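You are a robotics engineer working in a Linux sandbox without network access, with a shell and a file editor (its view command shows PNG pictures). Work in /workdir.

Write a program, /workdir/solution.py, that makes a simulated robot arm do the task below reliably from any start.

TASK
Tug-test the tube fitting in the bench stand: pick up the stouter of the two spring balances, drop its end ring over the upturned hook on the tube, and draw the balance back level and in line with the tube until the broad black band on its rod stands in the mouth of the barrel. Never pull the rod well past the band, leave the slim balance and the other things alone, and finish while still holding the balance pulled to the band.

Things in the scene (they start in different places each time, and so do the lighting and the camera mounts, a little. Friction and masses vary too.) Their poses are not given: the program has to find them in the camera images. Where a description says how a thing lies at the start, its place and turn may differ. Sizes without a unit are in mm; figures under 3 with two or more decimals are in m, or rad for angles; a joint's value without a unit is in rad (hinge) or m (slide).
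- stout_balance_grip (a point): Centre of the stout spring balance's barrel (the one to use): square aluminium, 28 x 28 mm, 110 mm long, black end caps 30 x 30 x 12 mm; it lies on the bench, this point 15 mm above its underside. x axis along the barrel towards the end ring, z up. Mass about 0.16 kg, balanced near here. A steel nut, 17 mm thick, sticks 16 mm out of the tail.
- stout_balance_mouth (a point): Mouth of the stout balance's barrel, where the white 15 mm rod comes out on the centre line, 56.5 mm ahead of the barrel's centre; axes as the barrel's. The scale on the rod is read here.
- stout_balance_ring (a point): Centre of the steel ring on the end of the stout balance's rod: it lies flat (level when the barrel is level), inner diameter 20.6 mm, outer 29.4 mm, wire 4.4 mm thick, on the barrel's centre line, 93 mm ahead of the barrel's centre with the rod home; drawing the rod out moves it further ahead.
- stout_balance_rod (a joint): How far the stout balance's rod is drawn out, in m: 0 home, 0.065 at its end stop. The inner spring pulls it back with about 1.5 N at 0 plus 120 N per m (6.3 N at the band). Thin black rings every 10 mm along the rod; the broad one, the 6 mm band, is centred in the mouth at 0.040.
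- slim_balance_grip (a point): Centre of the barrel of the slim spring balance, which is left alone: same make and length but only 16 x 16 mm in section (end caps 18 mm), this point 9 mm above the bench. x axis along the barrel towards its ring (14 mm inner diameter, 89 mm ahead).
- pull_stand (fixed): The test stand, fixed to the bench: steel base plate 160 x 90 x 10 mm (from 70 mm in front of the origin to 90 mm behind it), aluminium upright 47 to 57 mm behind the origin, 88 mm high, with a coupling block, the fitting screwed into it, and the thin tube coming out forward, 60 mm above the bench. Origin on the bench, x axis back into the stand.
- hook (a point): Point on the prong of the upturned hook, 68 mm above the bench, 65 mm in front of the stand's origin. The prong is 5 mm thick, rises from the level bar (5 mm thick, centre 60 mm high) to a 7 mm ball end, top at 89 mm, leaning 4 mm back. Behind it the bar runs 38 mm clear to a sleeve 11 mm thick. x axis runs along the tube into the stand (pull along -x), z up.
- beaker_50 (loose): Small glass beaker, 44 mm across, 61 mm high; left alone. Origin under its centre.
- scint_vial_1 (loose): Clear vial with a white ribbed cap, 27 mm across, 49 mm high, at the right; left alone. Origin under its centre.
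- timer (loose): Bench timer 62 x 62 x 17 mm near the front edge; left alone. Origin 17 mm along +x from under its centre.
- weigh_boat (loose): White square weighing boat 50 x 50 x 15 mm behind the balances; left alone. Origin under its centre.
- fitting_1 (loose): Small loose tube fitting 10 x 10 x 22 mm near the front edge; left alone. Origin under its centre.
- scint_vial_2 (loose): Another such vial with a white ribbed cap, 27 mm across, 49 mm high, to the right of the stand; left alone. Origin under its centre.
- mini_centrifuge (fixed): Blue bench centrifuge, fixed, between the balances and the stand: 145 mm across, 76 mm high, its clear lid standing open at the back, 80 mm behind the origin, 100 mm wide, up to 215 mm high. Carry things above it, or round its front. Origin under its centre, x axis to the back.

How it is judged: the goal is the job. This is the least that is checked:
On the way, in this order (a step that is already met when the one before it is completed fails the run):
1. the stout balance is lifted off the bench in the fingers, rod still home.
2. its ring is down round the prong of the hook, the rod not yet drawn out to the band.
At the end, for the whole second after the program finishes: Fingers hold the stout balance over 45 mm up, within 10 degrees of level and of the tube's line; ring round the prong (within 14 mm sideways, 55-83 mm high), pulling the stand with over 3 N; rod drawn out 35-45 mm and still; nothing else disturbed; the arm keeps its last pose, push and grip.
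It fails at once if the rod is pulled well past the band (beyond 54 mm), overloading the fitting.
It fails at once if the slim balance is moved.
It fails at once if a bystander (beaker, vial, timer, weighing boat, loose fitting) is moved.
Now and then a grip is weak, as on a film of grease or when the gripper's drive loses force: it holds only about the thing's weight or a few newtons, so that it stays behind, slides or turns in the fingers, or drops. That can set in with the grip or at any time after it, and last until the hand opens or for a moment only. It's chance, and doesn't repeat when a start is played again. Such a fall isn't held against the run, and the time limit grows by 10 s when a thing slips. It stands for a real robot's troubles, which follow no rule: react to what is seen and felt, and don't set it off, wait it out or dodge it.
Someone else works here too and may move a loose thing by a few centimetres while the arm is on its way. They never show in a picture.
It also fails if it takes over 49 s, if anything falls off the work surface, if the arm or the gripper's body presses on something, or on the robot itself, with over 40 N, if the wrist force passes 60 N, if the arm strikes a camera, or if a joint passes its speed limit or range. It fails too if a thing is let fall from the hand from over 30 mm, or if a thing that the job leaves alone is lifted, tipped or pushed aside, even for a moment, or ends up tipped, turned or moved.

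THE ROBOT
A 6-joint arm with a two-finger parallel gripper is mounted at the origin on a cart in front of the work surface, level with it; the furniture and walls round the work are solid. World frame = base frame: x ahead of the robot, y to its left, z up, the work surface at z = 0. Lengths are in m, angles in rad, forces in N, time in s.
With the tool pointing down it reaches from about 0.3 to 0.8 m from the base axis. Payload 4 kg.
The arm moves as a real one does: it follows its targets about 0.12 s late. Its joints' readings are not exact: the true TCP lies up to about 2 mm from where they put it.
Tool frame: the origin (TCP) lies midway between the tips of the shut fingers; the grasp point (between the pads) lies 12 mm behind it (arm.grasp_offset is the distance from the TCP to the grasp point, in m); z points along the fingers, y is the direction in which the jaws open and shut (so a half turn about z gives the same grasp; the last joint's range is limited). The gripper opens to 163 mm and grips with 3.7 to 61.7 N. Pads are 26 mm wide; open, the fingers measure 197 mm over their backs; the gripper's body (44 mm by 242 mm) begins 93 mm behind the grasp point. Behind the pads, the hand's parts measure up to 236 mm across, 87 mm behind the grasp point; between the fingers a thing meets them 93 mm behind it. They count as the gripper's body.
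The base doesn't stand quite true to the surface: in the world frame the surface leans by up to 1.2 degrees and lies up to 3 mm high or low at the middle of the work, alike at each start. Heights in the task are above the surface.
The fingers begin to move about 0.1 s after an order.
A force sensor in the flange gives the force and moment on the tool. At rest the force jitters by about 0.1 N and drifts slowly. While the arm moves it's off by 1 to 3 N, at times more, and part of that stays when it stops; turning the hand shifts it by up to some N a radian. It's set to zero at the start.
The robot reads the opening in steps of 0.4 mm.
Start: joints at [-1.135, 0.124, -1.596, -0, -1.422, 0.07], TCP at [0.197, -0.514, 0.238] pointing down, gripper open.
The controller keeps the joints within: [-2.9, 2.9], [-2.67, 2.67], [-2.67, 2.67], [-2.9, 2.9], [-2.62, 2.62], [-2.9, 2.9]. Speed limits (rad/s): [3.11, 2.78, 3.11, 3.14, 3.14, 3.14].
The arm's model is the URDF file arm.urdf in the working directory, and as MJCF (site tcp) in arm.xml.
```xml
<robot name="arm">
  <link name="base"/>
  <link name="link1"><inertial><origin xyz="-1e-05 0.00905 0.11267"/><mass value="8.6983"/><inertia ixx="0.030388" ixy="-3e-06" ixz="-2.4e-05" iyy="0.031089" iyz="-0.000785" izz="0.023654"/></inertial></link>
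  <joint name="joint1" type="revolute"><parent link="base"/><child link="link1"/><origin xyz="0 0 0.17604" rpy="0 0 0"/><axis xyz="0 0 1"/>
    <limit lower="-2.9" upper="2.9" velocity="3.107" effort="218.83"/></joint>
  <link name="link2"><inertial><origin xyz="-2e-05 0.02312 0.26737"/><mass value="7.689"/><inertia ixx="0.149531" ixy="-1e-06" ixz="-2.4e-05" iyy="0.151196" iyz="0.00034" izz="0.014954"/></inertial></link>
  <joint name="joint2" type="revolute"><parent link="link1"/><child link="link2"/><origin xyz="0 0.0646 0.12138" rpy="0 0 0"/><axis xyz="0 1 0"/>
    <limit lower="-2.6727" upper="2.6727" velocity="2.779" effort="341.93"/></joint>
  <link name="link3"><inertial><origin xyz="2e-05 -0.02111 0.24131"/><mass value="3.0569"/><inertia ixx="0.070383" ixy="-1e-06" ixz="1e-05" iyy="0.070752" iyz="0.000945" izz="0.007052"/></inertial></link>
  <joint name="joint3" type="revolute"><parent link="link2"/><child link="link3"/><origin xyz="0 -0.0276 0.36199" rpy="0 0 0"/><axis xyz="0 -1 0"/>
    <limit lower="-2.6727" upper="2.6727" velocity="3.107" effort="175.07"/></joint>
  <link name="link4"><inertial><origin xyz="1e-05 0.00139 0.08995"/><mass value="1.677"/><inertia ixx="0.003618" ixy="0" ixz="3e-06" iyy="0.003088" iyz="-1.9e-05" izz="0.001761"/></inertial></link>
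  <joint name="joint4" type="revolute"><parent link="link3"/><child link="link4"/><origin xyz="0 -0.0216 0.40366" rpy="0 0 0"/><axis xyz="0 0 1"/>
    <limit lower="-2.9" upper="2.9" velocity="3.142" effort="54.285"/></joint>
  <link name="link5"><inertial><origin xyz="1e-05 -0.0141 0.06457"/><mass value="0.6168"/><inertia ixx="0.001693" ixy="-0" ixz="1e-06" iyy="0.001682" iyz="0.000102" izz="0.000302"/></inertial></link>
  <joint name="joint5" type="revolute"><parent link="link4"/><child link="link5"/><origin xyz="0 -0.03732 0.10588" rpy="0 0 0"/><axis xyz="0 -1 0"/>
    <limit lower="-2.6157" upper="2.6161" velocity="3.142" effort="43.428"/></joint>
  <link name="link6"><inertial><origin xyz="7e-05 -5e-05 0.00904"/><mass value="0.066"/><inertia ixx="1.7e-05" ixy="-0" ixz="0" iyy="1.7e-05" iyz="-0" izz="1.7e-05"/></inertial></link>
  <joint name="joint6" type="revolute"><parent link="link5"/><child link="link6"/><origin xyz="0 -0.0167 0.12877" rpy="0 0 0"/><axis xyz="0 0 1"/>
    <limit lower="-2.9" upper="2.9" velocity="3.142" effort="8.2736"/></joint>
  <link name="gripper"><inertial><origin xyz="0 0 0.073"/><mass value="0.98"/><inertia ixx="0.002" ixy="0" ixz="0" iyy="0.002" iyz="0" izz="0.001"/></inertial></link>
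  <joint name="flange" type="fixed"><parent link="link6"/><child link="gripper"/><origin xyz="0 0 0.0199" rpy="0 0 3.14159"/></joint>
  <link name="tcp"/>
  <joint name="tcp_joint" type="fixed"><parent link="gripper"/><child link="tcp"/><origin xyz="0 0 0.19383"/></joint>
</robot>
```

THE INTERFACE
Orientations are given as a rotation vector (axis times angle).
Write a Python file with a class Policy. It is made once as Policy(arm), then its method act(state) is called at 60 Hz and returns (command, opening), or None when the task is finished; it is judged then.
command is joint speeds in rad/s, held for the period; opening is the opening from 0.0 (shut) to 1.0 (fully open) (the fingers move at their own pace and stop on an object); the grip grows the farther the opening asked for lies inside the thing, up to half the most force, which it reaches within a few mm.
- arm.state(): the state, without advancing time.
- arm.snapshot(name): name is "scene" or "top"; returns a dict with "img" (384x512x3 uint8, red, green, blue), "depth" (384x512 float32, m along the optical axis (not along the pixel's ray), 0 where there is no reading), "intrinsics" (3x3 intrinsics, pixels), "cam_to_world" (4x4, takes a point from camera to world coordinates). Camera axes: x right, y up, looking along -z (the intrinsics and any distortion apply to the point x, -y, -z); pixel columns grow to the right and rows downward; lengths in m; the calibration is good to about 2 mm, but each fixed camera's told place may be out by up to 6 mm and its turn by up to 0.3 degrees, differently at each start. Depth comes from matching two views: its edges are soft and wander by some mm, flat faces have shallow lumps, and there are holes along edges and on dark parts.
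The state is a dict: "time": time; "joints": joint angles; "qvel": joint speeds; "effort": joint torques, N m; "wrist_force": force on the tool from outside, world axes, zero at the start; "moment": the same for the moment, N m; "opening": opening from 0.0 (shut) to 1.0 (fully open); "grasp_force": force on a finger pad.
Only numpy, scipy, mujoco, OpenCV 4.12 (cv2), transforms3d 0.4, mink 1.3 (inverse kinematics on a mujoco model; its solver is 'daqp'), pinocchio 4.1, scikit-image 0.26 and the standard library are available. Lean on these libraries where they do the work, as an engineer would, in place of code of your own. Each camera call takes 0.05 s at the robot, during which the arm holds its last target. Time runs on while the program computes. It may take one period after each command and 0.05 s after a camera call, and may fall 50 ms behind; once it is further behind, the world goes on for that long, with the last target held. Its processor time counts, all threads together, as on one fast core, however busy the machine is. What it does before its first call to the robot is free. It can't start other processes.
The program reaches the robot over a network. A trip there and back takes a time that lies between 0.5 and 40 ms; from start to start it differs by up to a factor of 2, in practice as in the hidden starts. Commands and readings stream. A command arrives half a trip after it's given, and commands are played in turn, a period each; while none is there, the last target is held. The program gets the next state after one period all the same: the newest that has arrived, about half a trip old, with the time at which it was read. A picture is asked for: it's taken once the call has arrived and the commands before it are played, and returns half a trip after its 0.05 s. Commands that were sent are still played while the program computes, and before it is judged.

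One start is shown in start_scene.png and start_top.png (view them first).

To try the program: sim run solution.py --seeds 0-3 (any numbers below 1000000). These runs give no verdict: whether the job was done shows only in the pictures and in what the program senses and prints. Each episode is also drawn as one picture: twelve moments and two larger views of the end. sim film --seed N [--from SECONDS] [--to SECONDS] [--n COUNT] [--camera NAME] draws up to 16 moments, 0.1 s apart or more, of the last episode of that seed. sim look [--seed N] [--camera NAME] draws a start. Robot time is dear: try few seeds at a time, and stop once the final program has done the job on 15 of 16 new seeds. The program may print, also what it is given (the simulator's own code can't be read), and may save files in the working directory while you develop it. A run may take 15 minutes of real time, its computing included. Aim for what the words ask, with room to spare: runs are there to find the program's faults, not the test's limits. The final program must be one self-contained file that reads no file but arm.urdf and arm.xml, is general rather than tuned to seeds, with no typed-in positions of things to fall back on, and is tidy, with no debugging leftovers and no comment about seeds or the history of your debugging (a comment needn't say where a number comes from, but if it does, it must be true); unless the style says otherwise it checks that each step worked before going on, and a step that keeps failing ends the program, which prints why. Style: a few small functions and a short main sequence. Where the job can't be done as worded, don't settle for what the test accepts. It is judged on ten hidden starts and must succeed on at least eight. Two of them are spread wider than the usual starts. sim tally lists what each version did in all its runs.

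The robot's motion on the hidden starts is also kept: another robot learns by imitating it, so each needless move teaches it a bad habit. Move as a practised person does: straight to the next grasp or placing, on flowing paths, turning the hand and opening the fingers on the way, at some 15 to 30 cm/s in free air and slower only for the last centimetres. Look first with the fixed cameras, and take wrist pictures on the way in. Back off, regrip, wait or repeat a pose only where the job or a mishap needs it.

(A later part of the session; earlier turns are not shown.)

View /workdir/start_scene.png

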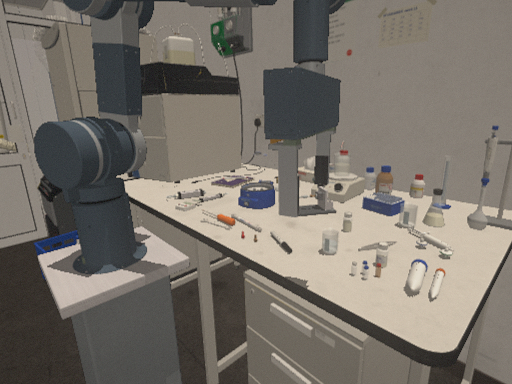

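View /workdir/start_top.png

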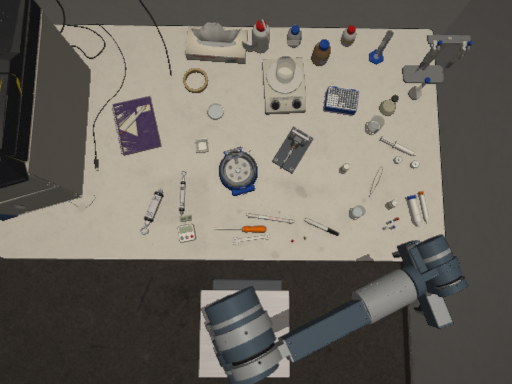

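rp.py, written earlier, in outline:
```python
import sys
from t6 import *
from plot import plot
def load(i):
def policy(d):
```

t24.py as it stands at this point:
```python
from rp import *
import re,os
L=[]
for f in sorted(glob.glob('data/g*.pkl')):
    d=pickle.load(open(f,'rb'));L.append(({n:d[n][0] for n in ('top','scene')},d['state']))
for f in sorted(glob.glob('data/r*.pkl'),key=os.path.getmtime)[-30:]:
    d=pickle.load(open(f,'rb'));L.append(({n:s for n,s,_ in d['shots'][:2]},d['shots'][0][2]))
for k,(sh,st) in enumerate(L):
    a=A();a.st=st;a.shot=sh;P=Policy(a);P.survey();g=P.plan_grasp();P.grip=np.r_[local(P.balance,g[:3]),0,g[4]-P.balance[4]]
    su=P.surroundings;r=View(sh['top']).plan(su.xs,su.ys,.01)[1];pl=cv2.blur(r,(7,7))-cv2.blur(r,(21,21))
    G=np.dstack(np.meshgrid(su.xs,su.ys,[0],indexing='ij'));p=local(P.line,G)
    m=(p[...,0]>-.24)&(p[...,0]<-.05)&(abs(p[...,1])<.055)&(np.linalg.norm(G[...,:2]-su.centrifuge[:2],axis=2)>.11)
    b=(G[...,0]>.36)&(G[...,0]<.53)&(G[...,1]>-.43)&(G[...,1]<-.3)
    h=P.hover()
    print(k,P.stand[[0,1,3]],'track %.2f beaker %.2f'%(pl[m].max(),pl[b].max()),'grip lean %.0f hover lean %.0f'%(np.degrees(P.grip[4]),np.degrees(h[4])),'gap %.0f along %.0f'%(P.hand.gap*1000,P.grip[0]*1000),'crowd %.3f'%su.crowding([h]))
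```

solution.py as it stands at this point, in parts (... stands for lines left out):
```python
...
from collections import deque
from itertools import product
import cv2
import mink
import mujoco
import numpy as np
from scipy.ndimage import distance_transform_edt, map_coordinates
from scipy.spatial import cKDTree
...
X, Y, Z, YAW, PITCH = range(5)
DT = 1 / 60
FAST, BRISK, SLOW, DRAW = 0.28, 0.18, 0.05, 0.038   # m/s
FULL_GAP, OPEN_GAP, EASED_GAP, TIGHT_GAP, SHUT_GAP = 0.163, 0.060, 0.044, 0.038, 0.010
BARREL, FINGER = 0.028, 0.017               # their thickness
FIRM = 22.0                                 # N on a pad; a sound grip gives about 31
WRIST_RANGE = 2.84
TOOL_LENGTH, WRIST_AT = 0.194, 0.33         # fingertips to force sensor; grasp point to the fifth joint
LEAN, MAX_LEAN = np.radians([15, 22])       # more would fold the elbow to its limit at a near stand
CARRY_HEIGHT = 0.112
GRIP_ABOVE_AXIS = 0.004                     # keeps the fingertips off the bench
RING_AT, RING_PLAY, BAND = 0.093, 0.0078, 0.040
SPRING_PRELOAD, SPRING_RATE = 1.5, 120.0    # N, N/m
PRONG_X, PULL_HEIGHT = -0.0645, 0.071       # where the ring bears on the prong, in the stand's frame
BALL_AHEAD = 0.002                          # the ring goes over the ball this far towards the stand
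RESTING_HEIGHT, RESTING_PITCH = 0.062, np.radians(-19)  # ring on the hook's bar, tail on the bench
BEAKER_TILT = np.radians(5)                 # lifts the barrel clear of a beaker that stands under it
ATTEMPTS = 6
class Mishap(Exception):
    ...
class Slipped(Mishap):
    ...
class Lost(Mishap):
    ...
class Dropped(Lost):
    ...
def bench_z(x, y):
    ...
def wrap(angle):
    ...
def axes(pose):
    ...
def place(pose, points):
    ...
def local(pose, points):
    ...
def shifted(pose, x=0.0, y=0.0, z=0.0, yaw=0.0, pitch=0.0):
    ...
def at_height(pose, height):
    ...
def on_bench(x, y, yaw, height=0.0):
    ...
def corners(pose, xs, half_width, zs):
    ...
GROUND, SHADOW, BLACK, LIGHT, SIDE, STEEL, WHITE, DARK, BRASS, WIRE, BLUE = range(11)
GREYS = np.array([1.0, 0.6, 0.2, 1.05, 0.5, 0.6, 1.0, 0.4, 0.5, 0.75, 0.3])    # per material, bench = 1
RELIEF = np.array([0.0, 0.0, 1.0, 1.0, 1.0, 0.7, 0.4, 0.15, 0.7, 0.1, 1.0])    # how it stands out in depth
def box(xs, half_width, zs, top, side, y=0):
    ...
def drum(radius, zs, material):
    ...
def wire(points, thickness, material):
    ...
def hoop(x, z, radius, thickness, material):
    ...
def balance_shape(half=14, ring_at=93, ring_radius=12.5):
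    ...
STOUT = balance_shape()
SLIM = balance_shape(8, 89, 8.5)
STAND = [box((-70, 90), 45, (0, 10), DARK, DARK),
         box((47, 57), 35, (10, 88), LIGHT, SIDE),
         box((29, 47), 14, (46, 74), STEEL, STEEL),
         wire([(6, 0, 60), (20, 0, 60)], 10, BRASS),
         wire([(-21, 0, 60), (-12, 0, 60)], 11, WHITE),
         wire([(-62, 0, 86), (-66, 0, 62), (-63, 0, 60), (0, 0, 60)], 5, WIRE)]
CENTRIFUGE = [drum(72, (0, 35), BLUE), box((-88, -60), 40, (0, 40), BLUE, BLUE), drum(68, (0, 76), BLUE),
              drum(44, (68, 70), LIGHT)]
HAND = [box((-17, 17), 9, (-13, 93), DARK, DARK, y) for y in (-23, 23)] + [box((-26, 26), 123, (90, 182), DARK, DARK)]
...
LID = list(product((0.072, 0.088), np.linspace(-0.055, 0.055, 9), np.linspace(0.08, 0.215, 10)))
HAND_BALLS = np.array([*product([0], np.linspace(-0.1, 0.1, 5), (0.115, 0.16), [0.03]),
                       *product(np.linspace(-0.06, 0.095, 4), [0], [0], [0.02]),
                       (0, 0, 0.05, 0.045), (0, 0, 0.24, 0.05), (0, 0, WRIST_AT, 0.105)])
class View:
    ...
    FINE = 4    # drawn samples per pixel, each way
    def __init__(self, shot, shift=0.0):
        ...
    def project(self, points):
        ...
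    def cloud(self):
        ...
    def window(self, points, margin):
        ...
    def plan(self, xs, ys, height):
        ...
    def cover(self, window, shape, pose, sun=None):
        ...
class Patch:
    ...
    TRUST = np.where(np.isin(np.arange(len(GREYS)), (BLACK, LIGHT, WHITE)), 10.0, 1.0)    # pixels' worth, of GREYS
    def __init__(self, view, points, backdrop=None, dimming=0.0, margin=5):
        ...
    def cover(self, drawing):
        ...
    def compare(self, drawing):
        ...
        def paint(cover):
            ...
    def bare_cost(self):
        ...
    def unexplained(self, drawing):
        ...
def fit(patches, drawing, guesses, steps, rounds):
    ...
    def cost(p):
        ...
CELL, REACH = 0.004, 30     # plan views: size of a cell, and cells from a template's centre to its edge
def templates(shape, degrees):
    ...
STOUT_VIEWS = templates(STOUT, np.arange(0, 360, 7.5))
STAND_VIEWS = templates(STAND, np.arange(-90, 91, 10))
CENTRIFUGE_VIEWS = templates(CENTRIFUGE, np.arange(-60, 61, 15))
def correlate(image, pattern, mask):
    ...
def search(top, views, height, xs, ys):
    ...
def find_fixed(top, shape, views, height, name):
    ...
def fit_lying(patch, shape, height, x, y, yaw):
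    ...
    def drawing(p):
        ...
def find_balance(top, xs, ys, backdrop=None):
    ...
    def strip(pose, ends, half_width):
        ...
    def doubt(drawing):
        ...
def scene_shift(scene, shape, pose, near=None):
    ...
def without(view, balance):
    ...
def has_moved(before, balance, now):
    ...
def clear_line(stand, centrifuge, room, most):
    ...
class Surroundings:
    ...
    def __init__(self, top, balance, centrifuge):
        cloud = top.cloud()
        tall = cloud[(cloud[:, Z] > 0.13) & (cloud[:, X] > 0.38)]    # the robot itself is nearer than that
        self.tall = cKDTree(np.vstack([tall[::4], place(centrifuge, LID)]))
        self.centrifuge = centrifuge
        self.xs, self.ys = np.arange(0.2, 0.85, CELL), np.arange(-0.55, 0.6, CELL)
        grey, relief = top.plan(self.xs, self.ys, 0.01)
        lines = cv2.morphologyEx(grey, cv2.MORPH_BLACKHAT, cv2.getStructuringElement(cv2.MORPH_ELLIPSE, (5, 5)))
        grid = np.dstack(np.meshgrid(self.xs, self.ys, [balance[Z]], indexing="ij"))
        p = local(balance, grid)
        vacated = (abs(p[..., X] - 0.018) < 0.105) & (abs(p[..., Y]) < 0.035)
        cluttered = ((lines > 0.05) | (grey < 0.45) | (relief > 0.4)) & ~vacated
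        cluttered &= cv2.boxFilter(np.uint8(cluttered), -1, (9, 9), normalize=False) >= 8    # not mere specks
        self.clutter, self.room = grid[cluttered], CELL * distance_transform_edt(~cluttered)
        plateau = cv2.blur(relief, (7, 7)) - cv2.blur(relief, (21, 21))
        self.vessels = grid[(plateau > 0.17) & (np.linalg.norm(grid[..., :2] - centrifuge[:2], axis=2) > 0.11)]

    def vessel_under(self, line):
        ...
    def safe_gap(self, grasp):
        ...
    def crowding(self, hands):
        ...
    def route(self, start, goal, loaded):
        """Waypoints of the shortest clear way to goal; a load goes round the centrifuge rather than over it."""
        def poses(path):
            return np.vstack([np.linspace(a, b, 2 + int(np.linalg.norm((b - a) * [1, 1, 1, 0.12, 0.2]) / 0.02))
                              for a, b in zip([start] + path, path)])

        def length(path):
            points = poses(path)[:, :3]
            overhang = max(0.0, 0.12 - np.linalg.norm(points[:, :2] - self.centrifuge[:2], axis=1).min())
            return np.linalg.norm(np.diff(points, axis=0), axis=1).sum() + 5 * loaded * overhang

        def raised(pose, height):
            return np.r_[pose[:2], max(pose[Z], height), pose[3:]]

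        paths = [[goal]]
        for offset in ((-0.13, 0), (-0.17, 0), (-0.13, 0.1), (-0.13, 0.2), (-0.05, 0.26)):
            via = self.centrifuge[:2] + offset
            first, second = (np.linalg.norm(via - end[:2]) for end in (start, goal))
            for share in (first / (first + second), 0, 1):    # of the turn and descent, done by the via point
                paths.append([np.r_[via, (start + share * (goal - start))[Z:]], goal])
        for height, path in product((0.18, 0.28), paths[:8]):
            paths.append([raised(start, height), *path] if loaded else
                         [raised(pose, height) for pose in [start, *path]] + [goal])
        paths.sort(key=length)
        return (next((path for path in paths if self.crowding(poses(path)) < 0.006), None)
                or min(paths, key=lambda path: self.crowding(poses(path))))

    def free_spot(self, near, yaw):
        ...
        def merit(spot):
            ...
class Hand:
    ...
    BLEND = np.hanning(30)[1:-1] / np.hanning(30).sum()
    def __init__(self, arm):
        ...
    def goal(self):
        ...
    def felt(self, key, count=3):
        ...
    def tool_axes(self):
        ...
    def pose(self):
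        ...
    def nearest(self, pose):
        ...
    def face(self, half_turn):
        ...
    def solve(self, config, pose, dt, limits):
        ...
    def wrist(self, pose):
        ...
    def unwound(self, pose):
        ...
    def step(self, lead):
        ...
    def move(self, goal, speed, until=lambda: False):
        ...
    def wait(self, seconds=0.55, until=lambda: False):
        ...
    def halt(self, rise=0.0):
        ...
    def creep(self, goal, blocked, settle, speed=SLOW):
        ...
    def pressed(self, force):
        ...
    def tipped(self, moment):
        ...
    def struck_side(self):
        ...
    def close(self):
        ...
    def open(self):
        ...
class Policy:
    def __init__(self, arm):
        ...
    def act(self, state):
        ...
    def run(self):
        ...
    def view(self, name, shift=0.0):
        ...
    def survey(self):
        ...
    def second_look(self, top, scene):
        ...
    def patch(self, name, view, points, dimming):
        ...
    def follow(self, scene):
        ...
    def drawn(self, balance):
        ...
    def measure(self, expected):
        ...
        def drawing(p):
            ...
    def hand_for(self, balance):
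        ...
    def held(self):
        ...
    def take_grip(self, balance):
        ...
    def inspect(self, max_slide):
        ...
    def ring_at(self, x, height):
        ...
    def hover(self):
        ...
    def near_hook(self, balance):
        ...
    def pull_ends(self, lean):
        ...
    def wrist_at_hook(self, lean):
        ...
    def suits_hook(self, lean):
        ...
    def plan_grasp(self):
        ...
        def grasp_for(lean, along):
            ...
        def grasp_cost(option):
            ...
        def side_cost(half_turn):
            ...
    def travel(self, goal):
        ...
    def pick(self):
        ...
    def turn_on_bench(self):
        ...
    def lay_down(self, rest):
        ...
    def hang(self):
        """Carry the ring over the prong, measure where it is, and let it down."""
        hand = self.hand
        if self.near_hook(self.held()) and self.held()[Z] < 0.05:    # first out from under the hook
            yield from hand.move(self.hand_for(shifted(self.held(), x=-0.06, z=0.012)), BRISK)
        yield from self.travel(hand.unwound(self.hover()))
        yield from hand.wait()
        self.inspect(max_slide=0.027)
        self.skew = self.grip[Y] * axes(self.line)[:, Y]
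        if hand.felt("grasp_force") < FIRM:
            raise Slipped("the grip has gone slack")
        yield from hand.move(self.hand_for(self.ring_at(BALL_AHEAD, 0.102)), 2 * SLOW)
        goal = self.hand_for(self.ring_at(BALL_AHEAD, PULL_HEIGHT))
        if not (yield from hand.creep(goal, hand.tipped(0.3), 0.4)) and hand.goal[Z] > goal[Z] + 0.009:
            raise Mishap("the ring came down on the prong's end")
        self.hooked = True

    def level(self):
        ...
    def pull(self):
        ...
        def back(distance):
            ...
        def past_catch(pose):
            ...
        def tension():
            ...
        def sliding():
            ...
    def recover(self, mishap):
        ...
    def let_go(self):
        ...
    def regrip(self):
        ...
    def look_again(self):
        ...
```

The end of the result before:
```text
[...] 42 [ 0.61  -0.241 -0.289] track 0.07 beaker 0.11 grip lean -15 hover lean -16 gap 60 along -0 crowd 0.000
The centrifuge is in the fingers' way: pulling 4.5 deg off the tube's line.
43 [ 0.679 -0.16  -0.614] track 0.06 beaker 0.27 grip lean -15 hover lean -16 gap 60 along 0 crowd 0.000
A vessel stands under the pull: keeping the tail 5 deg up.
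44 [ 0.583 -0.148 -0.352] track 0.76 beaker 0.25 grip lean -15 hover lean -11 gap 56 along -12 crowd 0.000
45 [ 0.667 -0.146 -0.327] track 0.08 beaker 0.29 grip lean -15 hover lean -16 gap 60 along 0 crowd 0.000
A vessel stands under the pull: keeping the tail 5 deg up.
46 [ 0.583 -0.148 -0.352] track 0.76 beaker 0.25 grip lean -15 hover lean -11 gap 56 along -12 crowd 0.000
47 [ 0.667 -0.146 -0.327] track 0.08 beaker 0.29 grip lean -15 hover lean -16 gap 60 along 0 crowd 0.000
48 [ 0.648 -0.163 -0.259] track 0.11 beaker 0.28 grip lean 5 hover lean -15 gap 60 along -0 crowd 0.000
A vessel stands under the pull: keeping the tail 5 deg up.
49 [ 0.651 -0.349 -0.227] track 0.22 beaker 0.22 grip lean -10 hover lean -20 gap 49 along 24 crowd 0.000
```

```bash
cd /workdir && cat > t25.py <<'E'
from rp import *
import re,os,io,contextlib
L=[]
for f in sorted(glob.glob('data/g*.pkl')):
    d=pickle.load(open(f,'rb'));L+=[({n:d[n][j] for n in ('top','scene')},d['state']) for j in (0,1)]
for f in sorted(glob.glob('data/r*.pkl'),key=os.path.getmtime)[-25:]:
    d=pickle.load(open(f,'rb'));L.append(({n:s for n,s,_ in d['shots'][:2]},d['shots'][0][2]))
res={}
for k,(sh,st) in enumerate(L):
    a=A();a.st=st;a.shot=sh;P=Policy(a)
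    with contextlib.redirect_stdout(io.StringIO()):P.survey()
    su=P.surroundings;r=View(sh['top']).plan(su.xs,su.ys,.01)[1];r=np.where(r>1.5,0,r).astype('f4')
    G=np.dstack(np.meshgrid(su.xs,su.ys,[0],indexing='ij'));p=local(np.r_[P.line[:4],0],G)
    m=(p[...,0]>-.24)&(p[...,0]<-.05)&(abs(p[...,1])<.055)&(np.linalg.norm(G[...,:2]-su.centrifuge[:2],axis=2)>.11)&(G[...,0]>.37)
    b=(G[...,0]>.36)&(G[...,0]<.56)&(G[...,1]>-.46)&(G[...,1]<-.28)&(p[...,0]<-.03)
    if abs(P.stand[1]+.349)<.002:m&=p[...,1]>.03
    V={'7-21':cv2.blur(r,(7,7))-cv2.blur(r,(21,21)),'9-17':cv2.blur(r,(9,9))-cv2.blur(r,(17,17)),'7-15':cv2.blur(r,(7,7))-cv2.blur(r,(15,15))}
    sm=cv2.medianBlur(r,5);V['open']=cv2.erode(sm,np.ones((3,3)))-cv2.blur(r,(21,21))
    for n,pl in list(V.items()):V[n+'c']=pl*(su.room<.022)
    for n,pl in V.items():res.setdefault(n,[]).append((pl[m].max(),pl[b].max()))
for n,v in res.items():v=np.array(v);print(n,np.sort(v[:,0])[-6:],np.sort(v[:,1])[:6])
E
python t25.py
```

```text
7-21 [0.137 0.144 0.145 0.145 0.146 0.163] [0.025 0.035 0.057 0.057 0.059 0.062]
9-17 [0.087 0.088 0.088 0.092 0.094 0.101] [0.018 0.024 0.036 0.036 0.039 0.04 ]
7-15 [0.108 0.109 0.111 0.111 0.113 0.127] [0.021 0.025 0.045 0.045 0.046 0.046]
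open [0.139 0.142 0.148 0.155 0.159 0.166] [-0.009  0.025  0.05   0.05   0.054  0.063]
7-21c [0.137 0.144 0.145 0.145 0.146 0.163] [0.025 0.035 0.057 0.057 0.059 0.062]
9-17c [0.087 0.088 0.088 0.092 0.094 0.101] [0.018 0.024 0.036 0.036 0.039 0.04 ]
7-15c [0.108 0.109 0.111 0.111 0.113 0.127] [0.021 0.025 0.038 0.038 0.045 0.045]
openc [0.139 0.142 0.148 0.155 0.159 0.166] [-0.009  0.025  0.048  0.048  0.054  0.063]
```

```bash
cd /workdir && python - <<'E'
s=open('solution.py').read()
a="""        plateau = cv2.blur(relief, (7, 7)) - cv2.blur(relief, (21, 21))
        self.vessels = grid[(plateau > 0.17) & (np.linalg.norm(grid[..., :2] - centrifuge[:2], axis=2) > 0.11)]
"""
assert a in s
s=s.replace(a,"""        low = relief * (relief < 1.5) * np.float32(grid[..., X] > 0.35)    # without the robot
        plateau = cv2.blur(low, (7, 7)) - cv2.blur(low, (21, 21))          # a beaker's liquid shows in depth
        self.vessels = grid[(plateau > 0.17) & (np.linalg.norm(grid[..., :2] - centrifuge[:2], axis=2) > 0.11)]
""")
open('solution.py','w').write(s)
E
python t24.py | grep -A1 vessel; cat solution.py rec.py > dev.py; sim run dev.py --seeds 215,205,7; sim tally | tail -2
```

```text
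A vessel stands under the pull: keeping the tail 5 deg up.
6 [ 0.632 -0.175 -0.46 ] track 0.14 beaker 0.23 grip lean -15 hover lean -14 gap 60 along 0 crowd 0.000
--
A vessel stands under the pull: keeping the tail 5 deg up.
17 [ 0.651 -0.349 -0.227] track 0.22 beaker 0.22 grip lean -10 hover lean -20 gap 49 along 24 crowd 0.000
--
A vessel stands under the pull: keeping the tail 5 deg up.
23 [ 0.632 -0.175 -0.46 ] track 0.14 beaker 0.23 grip lean -15 hover lean -14 gap 60 along 0 crowd 0.000
A vessel stands under the pull: keeping the tail 5 deg up.
24 [ 0.632 -0.175 -0.46 ] track 0.14 beaker 0.23 grip lean -15 hover lean -14 gap 60 along 0 crowd 0.000
--
A vessel stands under the pull: keeping the tail 5 deg up.
35 [ 0.603 -0.247 -0.549] track 0.14 beaker 0.26 grip lean -15 hover lean -15 gap 60 along -0 crowd 0.000
--
A vessel stands under the pull: keeping the tail 5 deg up.
49 [ 0.651 -0.349 -0.227] track 0.22 beaker 0.22 grip lean -10 hover lean -20 gap 49 along 24 crowd 0.000
seed 215: ran (14.72 s, 1.39 s of it while the program computed)
  peaks (forces smoothed over 0.04 s; joint_speed as a share of its limit): {'wrist_N': 7.2, 'joint_speed': 0.33}; upsets: ['stout_balance was moved 25 mm at 3.2 s']
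  printed:
    A vessel stands under the pull: keeping the tail 5 deg up.
      t=0.0 id 3801952 bal [0.626 0.186 0.02  1.85  0.003] stand [ 0.651 -0.349  0.004 -0.227 -0.017] lean -10 half 0.0 wrist -1.64 crowd 0.0
    The balance has been moved.
      t=4.2 id 3801952 bal [0.609 0.207 0.019 1.844 0.003] stand [ 0.651 -0.349  0.004 -0.227 -0.017] lean -10 half 0.0 wrist -1.64 crowd 0.0
      t=9.3 measure (array([-7.5,  2.4,  1.3]), 'pitch', 0.7, 'ring', array([-65.3,   5.5, 140.1]), 'drawn', -2.2)
      t=13.0 measure (array([-1.4, -0. , -0.8]), 'pitch', 0.8, 'ring', array([-113.4,    0. ,   74. ]), 'drawn', 41.2)
    Holding the rod 40.3 mm out with 6.7 N.
seed 205: ran (30.75 s, 2.27 s of it while the program computed)
  peaks (forces smoothed over 0.04 s; joint_speed as a share of its limit): {'wrist_N': 6.44, 'joint_speed': 0.6}; upsets: ['stout_balance was moved 21 mm at 3.5 s']
  printed:
      t=0.0 id 3801949 bal [0.648 0.158 0.02  2.967 0.017] stand [ 0.612 -0.156  0.004 -0.544 -0.014] lean 21 half 0.0 wrist -2.3 crowd 0.0
    The balance has been moved.
    Mishap: the balance has been moved out of sight.
      t=7.3 id 3801949 bal [0.646 0.137 0.02  2.939 0.017] stand [ 0.612 -0.156  0.004 -0.544 -0.014] lean 26 half 0.0 wrist -2.11 crowd 0.01
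    Mishap: the balance slid out of the fingers.
      t=12.9 id 3801949 bal [0.646 0.137 0.02  2.939 0.017] stand [ 0.612 -0.156  0.004 -0.544 -0.014] lean 26 half 0.0 wrist -2.11 crowd 0.01
      t=19.9 measure (array([ 1.6, -0.5, -3.2]), 'pitch', -3.3, 'ring', array([-86.1,  -0.8, 220.3]), 'drawn', -13.9)
    Mishap: the ring came down on the prong's end.
      t=24.2 measure (array([0.3, 0.5, 0.2]), 'pitch', 0.3, 'ring', array([-91.4,  -0.1, 225.7]), 'drawn', -10.1)
      t=29.0 measure (array([-1.5,  0. ,  4.1]), 'pitch', 2.7, 'ring', array([-115.4,    0.2,   71.4]), 'drawn', 43.0)
    Holding the rod 41.2 mm out with 7.1 N.
seed 7: ran (15.07 s, 0.99 s of it while the program computed)
  peaks (forces smoothed over 0.04 s; joint_speed as a share of its limit): {'wrist_N': 7.39, 'joint_speed': 0.7}
  printed:
      t=0.0 id 3802010 bal [0.567 0.292 0.019 3.306 0.018] stand [ 0.619 -0.226  0.004 -0.535 -0.014] lean -14 half 0.0 wrist -2.84 crowd 0.0
      t=9.9 measure (array([6.1, 1. , 3.1]), 'pitch', 1.5, 'ring', array([-56.3,   1.5, 115. ]), 'drawn', -16.1)
      t=13.3 measure (array([ 0.4, -0. , -0.8]), 'pitch', -0.5, 'ring', array([-113.5,    0.1,   71.6]), 'drawn', 41.2)
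    Holding the rod 40.4 mm out with 6.3 N.
seed 7 drawn, picture: /workdir/pics/film_86_7.png
seed 205 drawn, picture: /workdir/pics/film_86_205.png
seed 215 drawn, picture: /workdir/pics/film_86_215.png
3 run
version 25, dev.py: 3 runs, on seeds 7,205,215; peak wrist force 7 N, highest fall 0 mm, largest shift of a thing to be left alone 0 mm
The program as it stands hasn't run.
```

```bash
cd /workdir && python rp.py 3801949; sim film --seed 205 --from 9.5 --to 14 --n 12 --camera scene
```

View /workdir/pics/p3801949.png

View /workdir/pics/film_86_205.png

```text
19.9333 (array([ 1.571, -0.496, -3.197]), np.float64(-3.3228124542546023), array([-86.115,  -0.819, 220.297]), np.float64(-0.013904980176072557))
    cost [(1070, 1294), (92, 184)]
24.2083 (array([0.321, 0.45 , 0.229]), np.float64(0.26365169833173874), array([-91.438,  -0.064, 225.669]), np.float64(-0.010147060581011336))
    cost [(1049, 1287), (80, 177)]
29.0417 (array([-1.461,  0.   ,  4.072]), np.float64(2.6805649595817225), array([-115.366,    0.246,   71.362]), np.float64(0.042974559656980826))
    cost [(584, 832), (48, 46)]
picture: /workdir/pics/part_22_205.png
```

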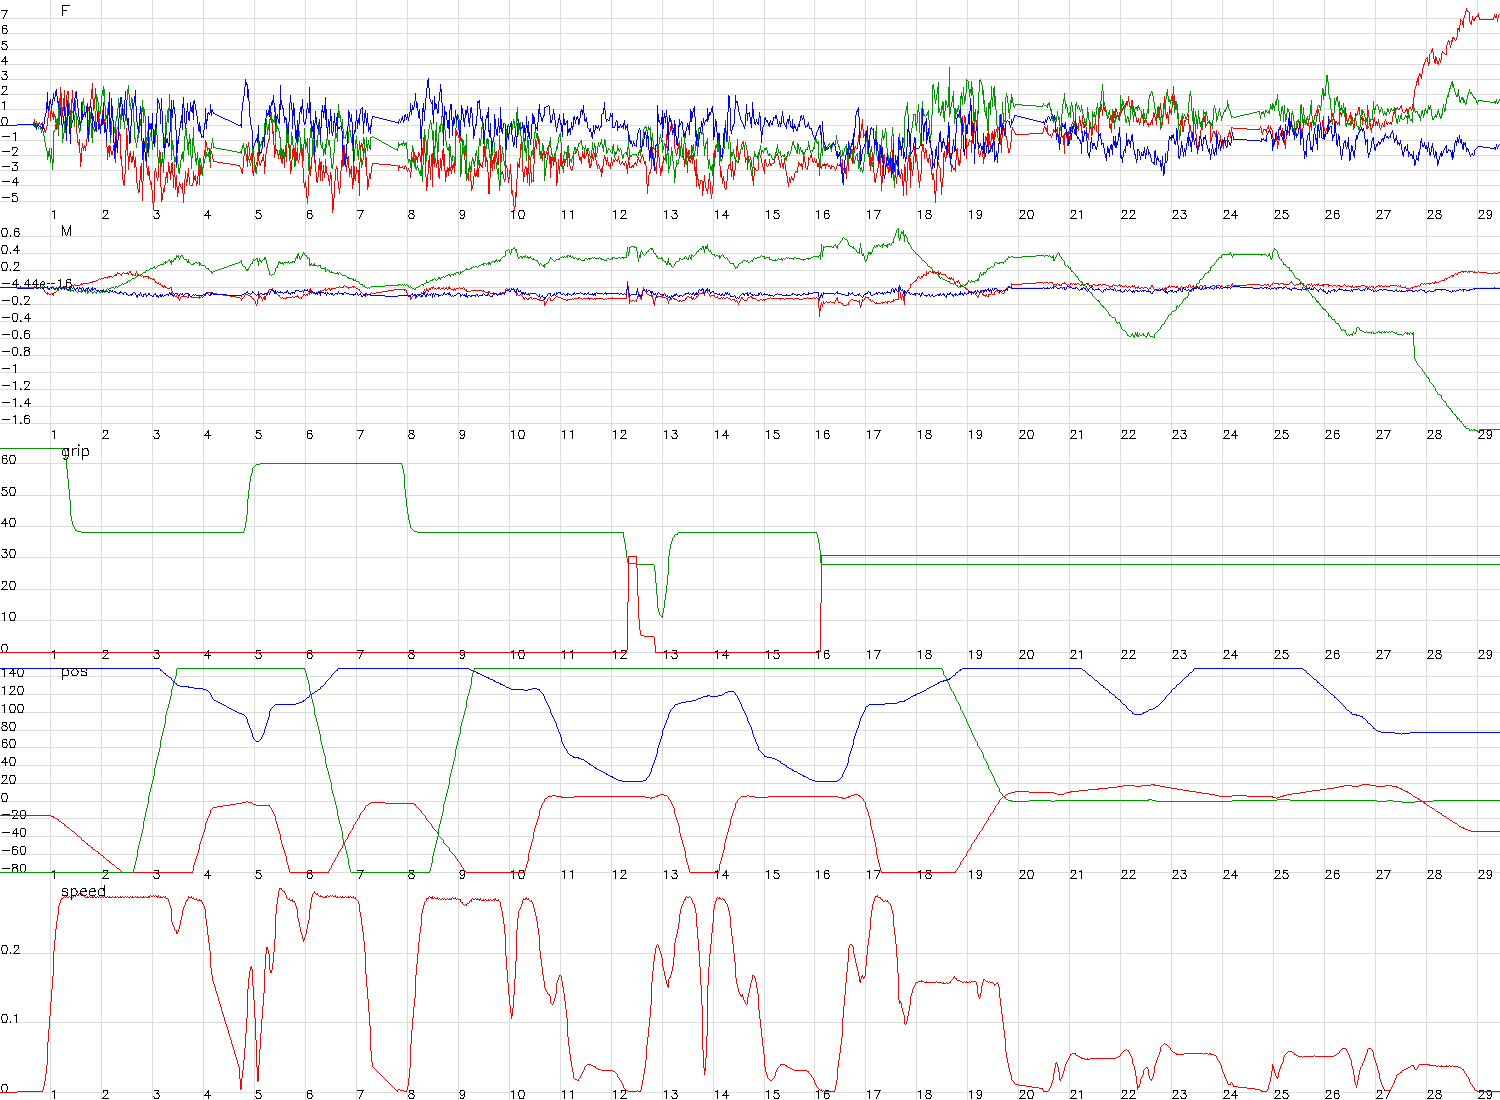

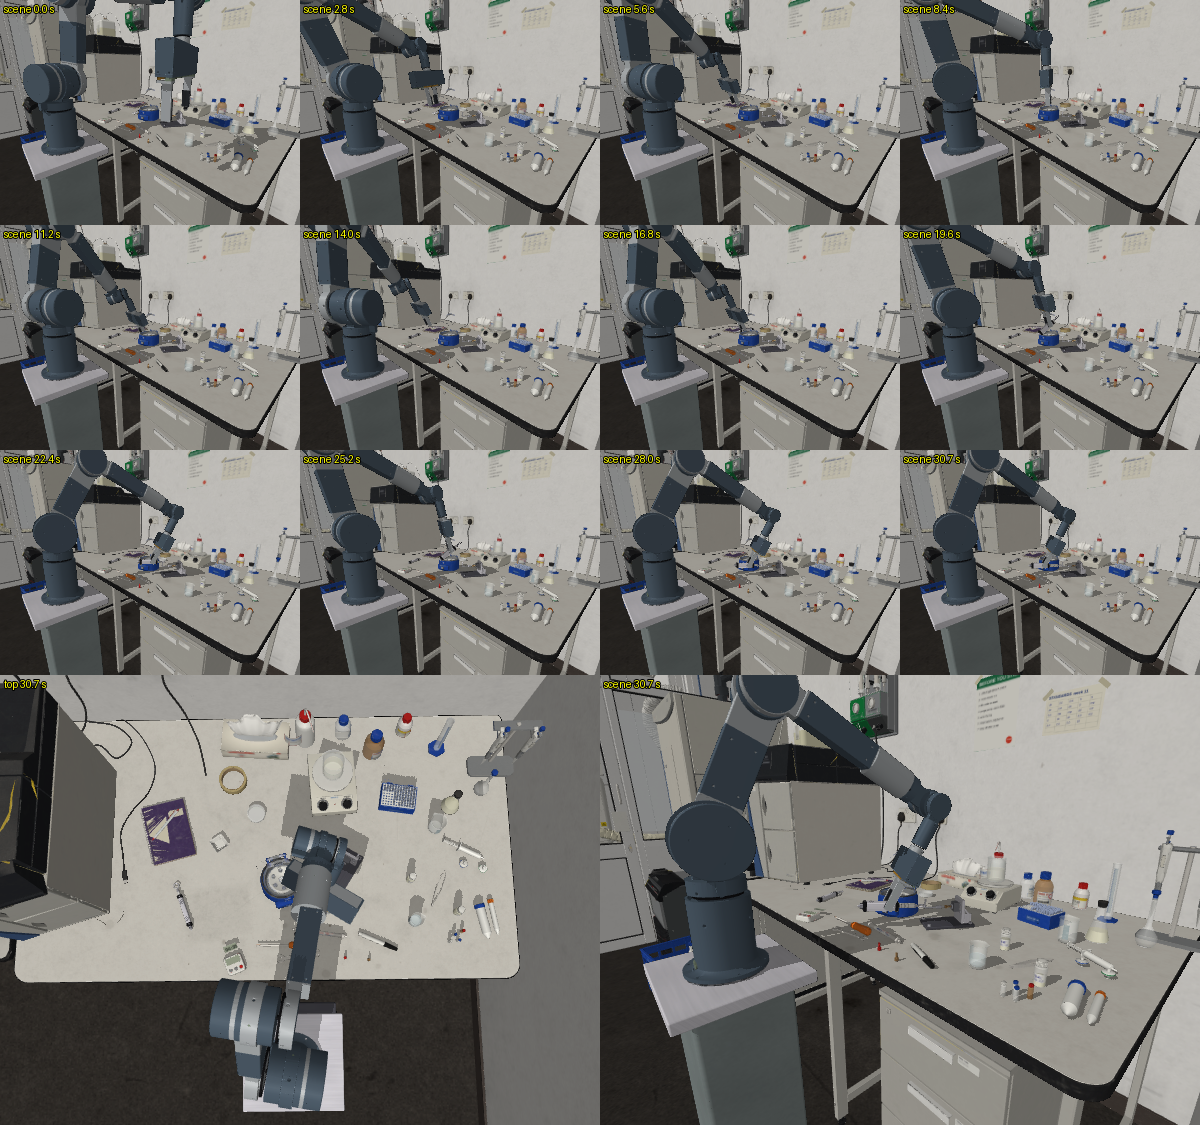

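```bash
cd /workdir && cat > ed.py <<'E'
s=open('solution.py').read()
def R(a,b):
    global s
    assert s.count(a)==1,(s.count(a),a)
    s=s.replace(a,b)
R("""        low = relief * (relief < 1.5) * np.float32(grid[..., X] > 0.35)    # without the robot
        plateau = cv2.blur(low, (7, 7)) - cv2.blur(low, (21, 21))          # a beaker's liquid shows in depth
        self.vessels = grid[(plateau > 0.17) & (np.linalg.norm(grid[..., :2] - centrifuge[:2], axis=2) > 0.11)]
""","""        low = np.where(abs(relief) < 1.5, relief, np.median(relief))    # without the robot and the floor
        plateau = cv2.blur(low, (7, 7)) - cv2.blur(low, (21, 21))       # a beaker's liquid shows in depth
        apart = (grid[..., X] > 0.37) & (np.linalg.norm(grid[..., :2] - centrifuge[:2], axis=2) > 0.11)
        self.vessels = grid[(plateau > 0.175) & apart]
""")
R("""        return (next((path for path in paths if self.crowding(poses(path)) < 0.006), None)
""","""        allowed = 0.006 + 2 * self.crowding([start, goal])
        return (next((path for path in paths if self.crowding(poses(path)) < allowed), None)
""")
R("""        yield from hand.move(self.hand_for(self.ring_at(BALL_AHEAD, 0.102)), 2 * SLOW)
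""","""        yield from hand.move(self.hand_for(self.ring_at(BALL_AHEAD, CARRY_HEIGHT)), 2 * SLOW)
        yield from hand.move(self.hand_for(self.ring_at(BALL_AHEAD, 0.102)), SLOW)
""")
open('solution.py','w').write(s)
E
python ed.py && awk 'length>120{print FILENAME":"FNR}' solution.py; python t24.py | grep -A1 vessel; cat t10.py
```

```text
A vessel stands under the pull: keeping the tail 5 deg up.
17 [ 0.651 -0.349 -0.227] track 0.22 beaker 0.22 grip lean -10 hover lean -20 gap 49 along 24 crowd 0.000
--
A vessel stands under the pull: keeping the tail 5 deg up.
46 [ 0.651 -0.349 -0.227] track 0.22 beaker 0.22 grip lean -10 hover lean -20 gap 49 along 24 crowd 0.000
A vessel stands under the pull: keeping the tail 5 deg up.
47 [ 0.651 -0.349 -0.227] track 0.22 beaker 0.22 grip lean -10 hover lean -20 gap 49 along 24 crowd 0.000
from rp import *
d=load(993743);a,P=policy(d);rng=np.random.default_rng(0);TT=[];out=[];t0=time.time()
c=P.surroundings.centrifuge;sur=P.surroundings
def test(b):
    P.balance=b;P.hand.face(0.);P.hand.states.append(d['shots'][0][2]);P.hand.halt()
    try:g=P.plan_grasp()
    except Lost: return None
    def worst(s,goal,l):
        t=time.time();p=sur.route(s,goal,l);TT.append(time.time()-t);return max(sur.crowding([q]) for u,v in zip([s]+p,p) for q in np.linspace(u,v,40))
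    up=at_height(g,.122);P.grip=np.r_[local(b,g[:3]),0,g[4]-b[4]]
    hv=shifted(P.ring_at(.002,.112),*P.grip);hv[4]=min(hv[4],-.19)
    return [np.degrees(g[4]),P.grip[0]*1000,1000*max(sur.crowding([q]) for q in np.linspace(g,up,6)),1000*worst(P.hand.goal,up,0),1000*worst(at_height(g,.102),P.hand.unwound(hv),1),P.wrist_at_hook(-P.grip[4])>2.84]
print(c,test(on_bench(.595+c[0]-.58,.191+c[1]-.03,3.411,.015)))
for k in range(400):
    b=on_bench(rng.uniform(.38,.67),rng.uniform(.12,.46),rng.uniform(0,6.28),.015)
    if np.linalg.norm(place(b,[(x,0,0) for x in (-.07,0,.1)])[:,:2]-c[:2],axis=1).min()<.105 or np.hypot(*(b-c)[:2])<.14:continue
    r=test(b)
    if r is None or max(r[2:5])>8:print(b[[0,1,3]],r and np.round(r,1))
    if r:out.append(r)
out=np.array(out);print(len(out),(out[:,0]>-8).mean(),out[:,5].mean())
print(np.percentile(TT,[50,90,100]))
```

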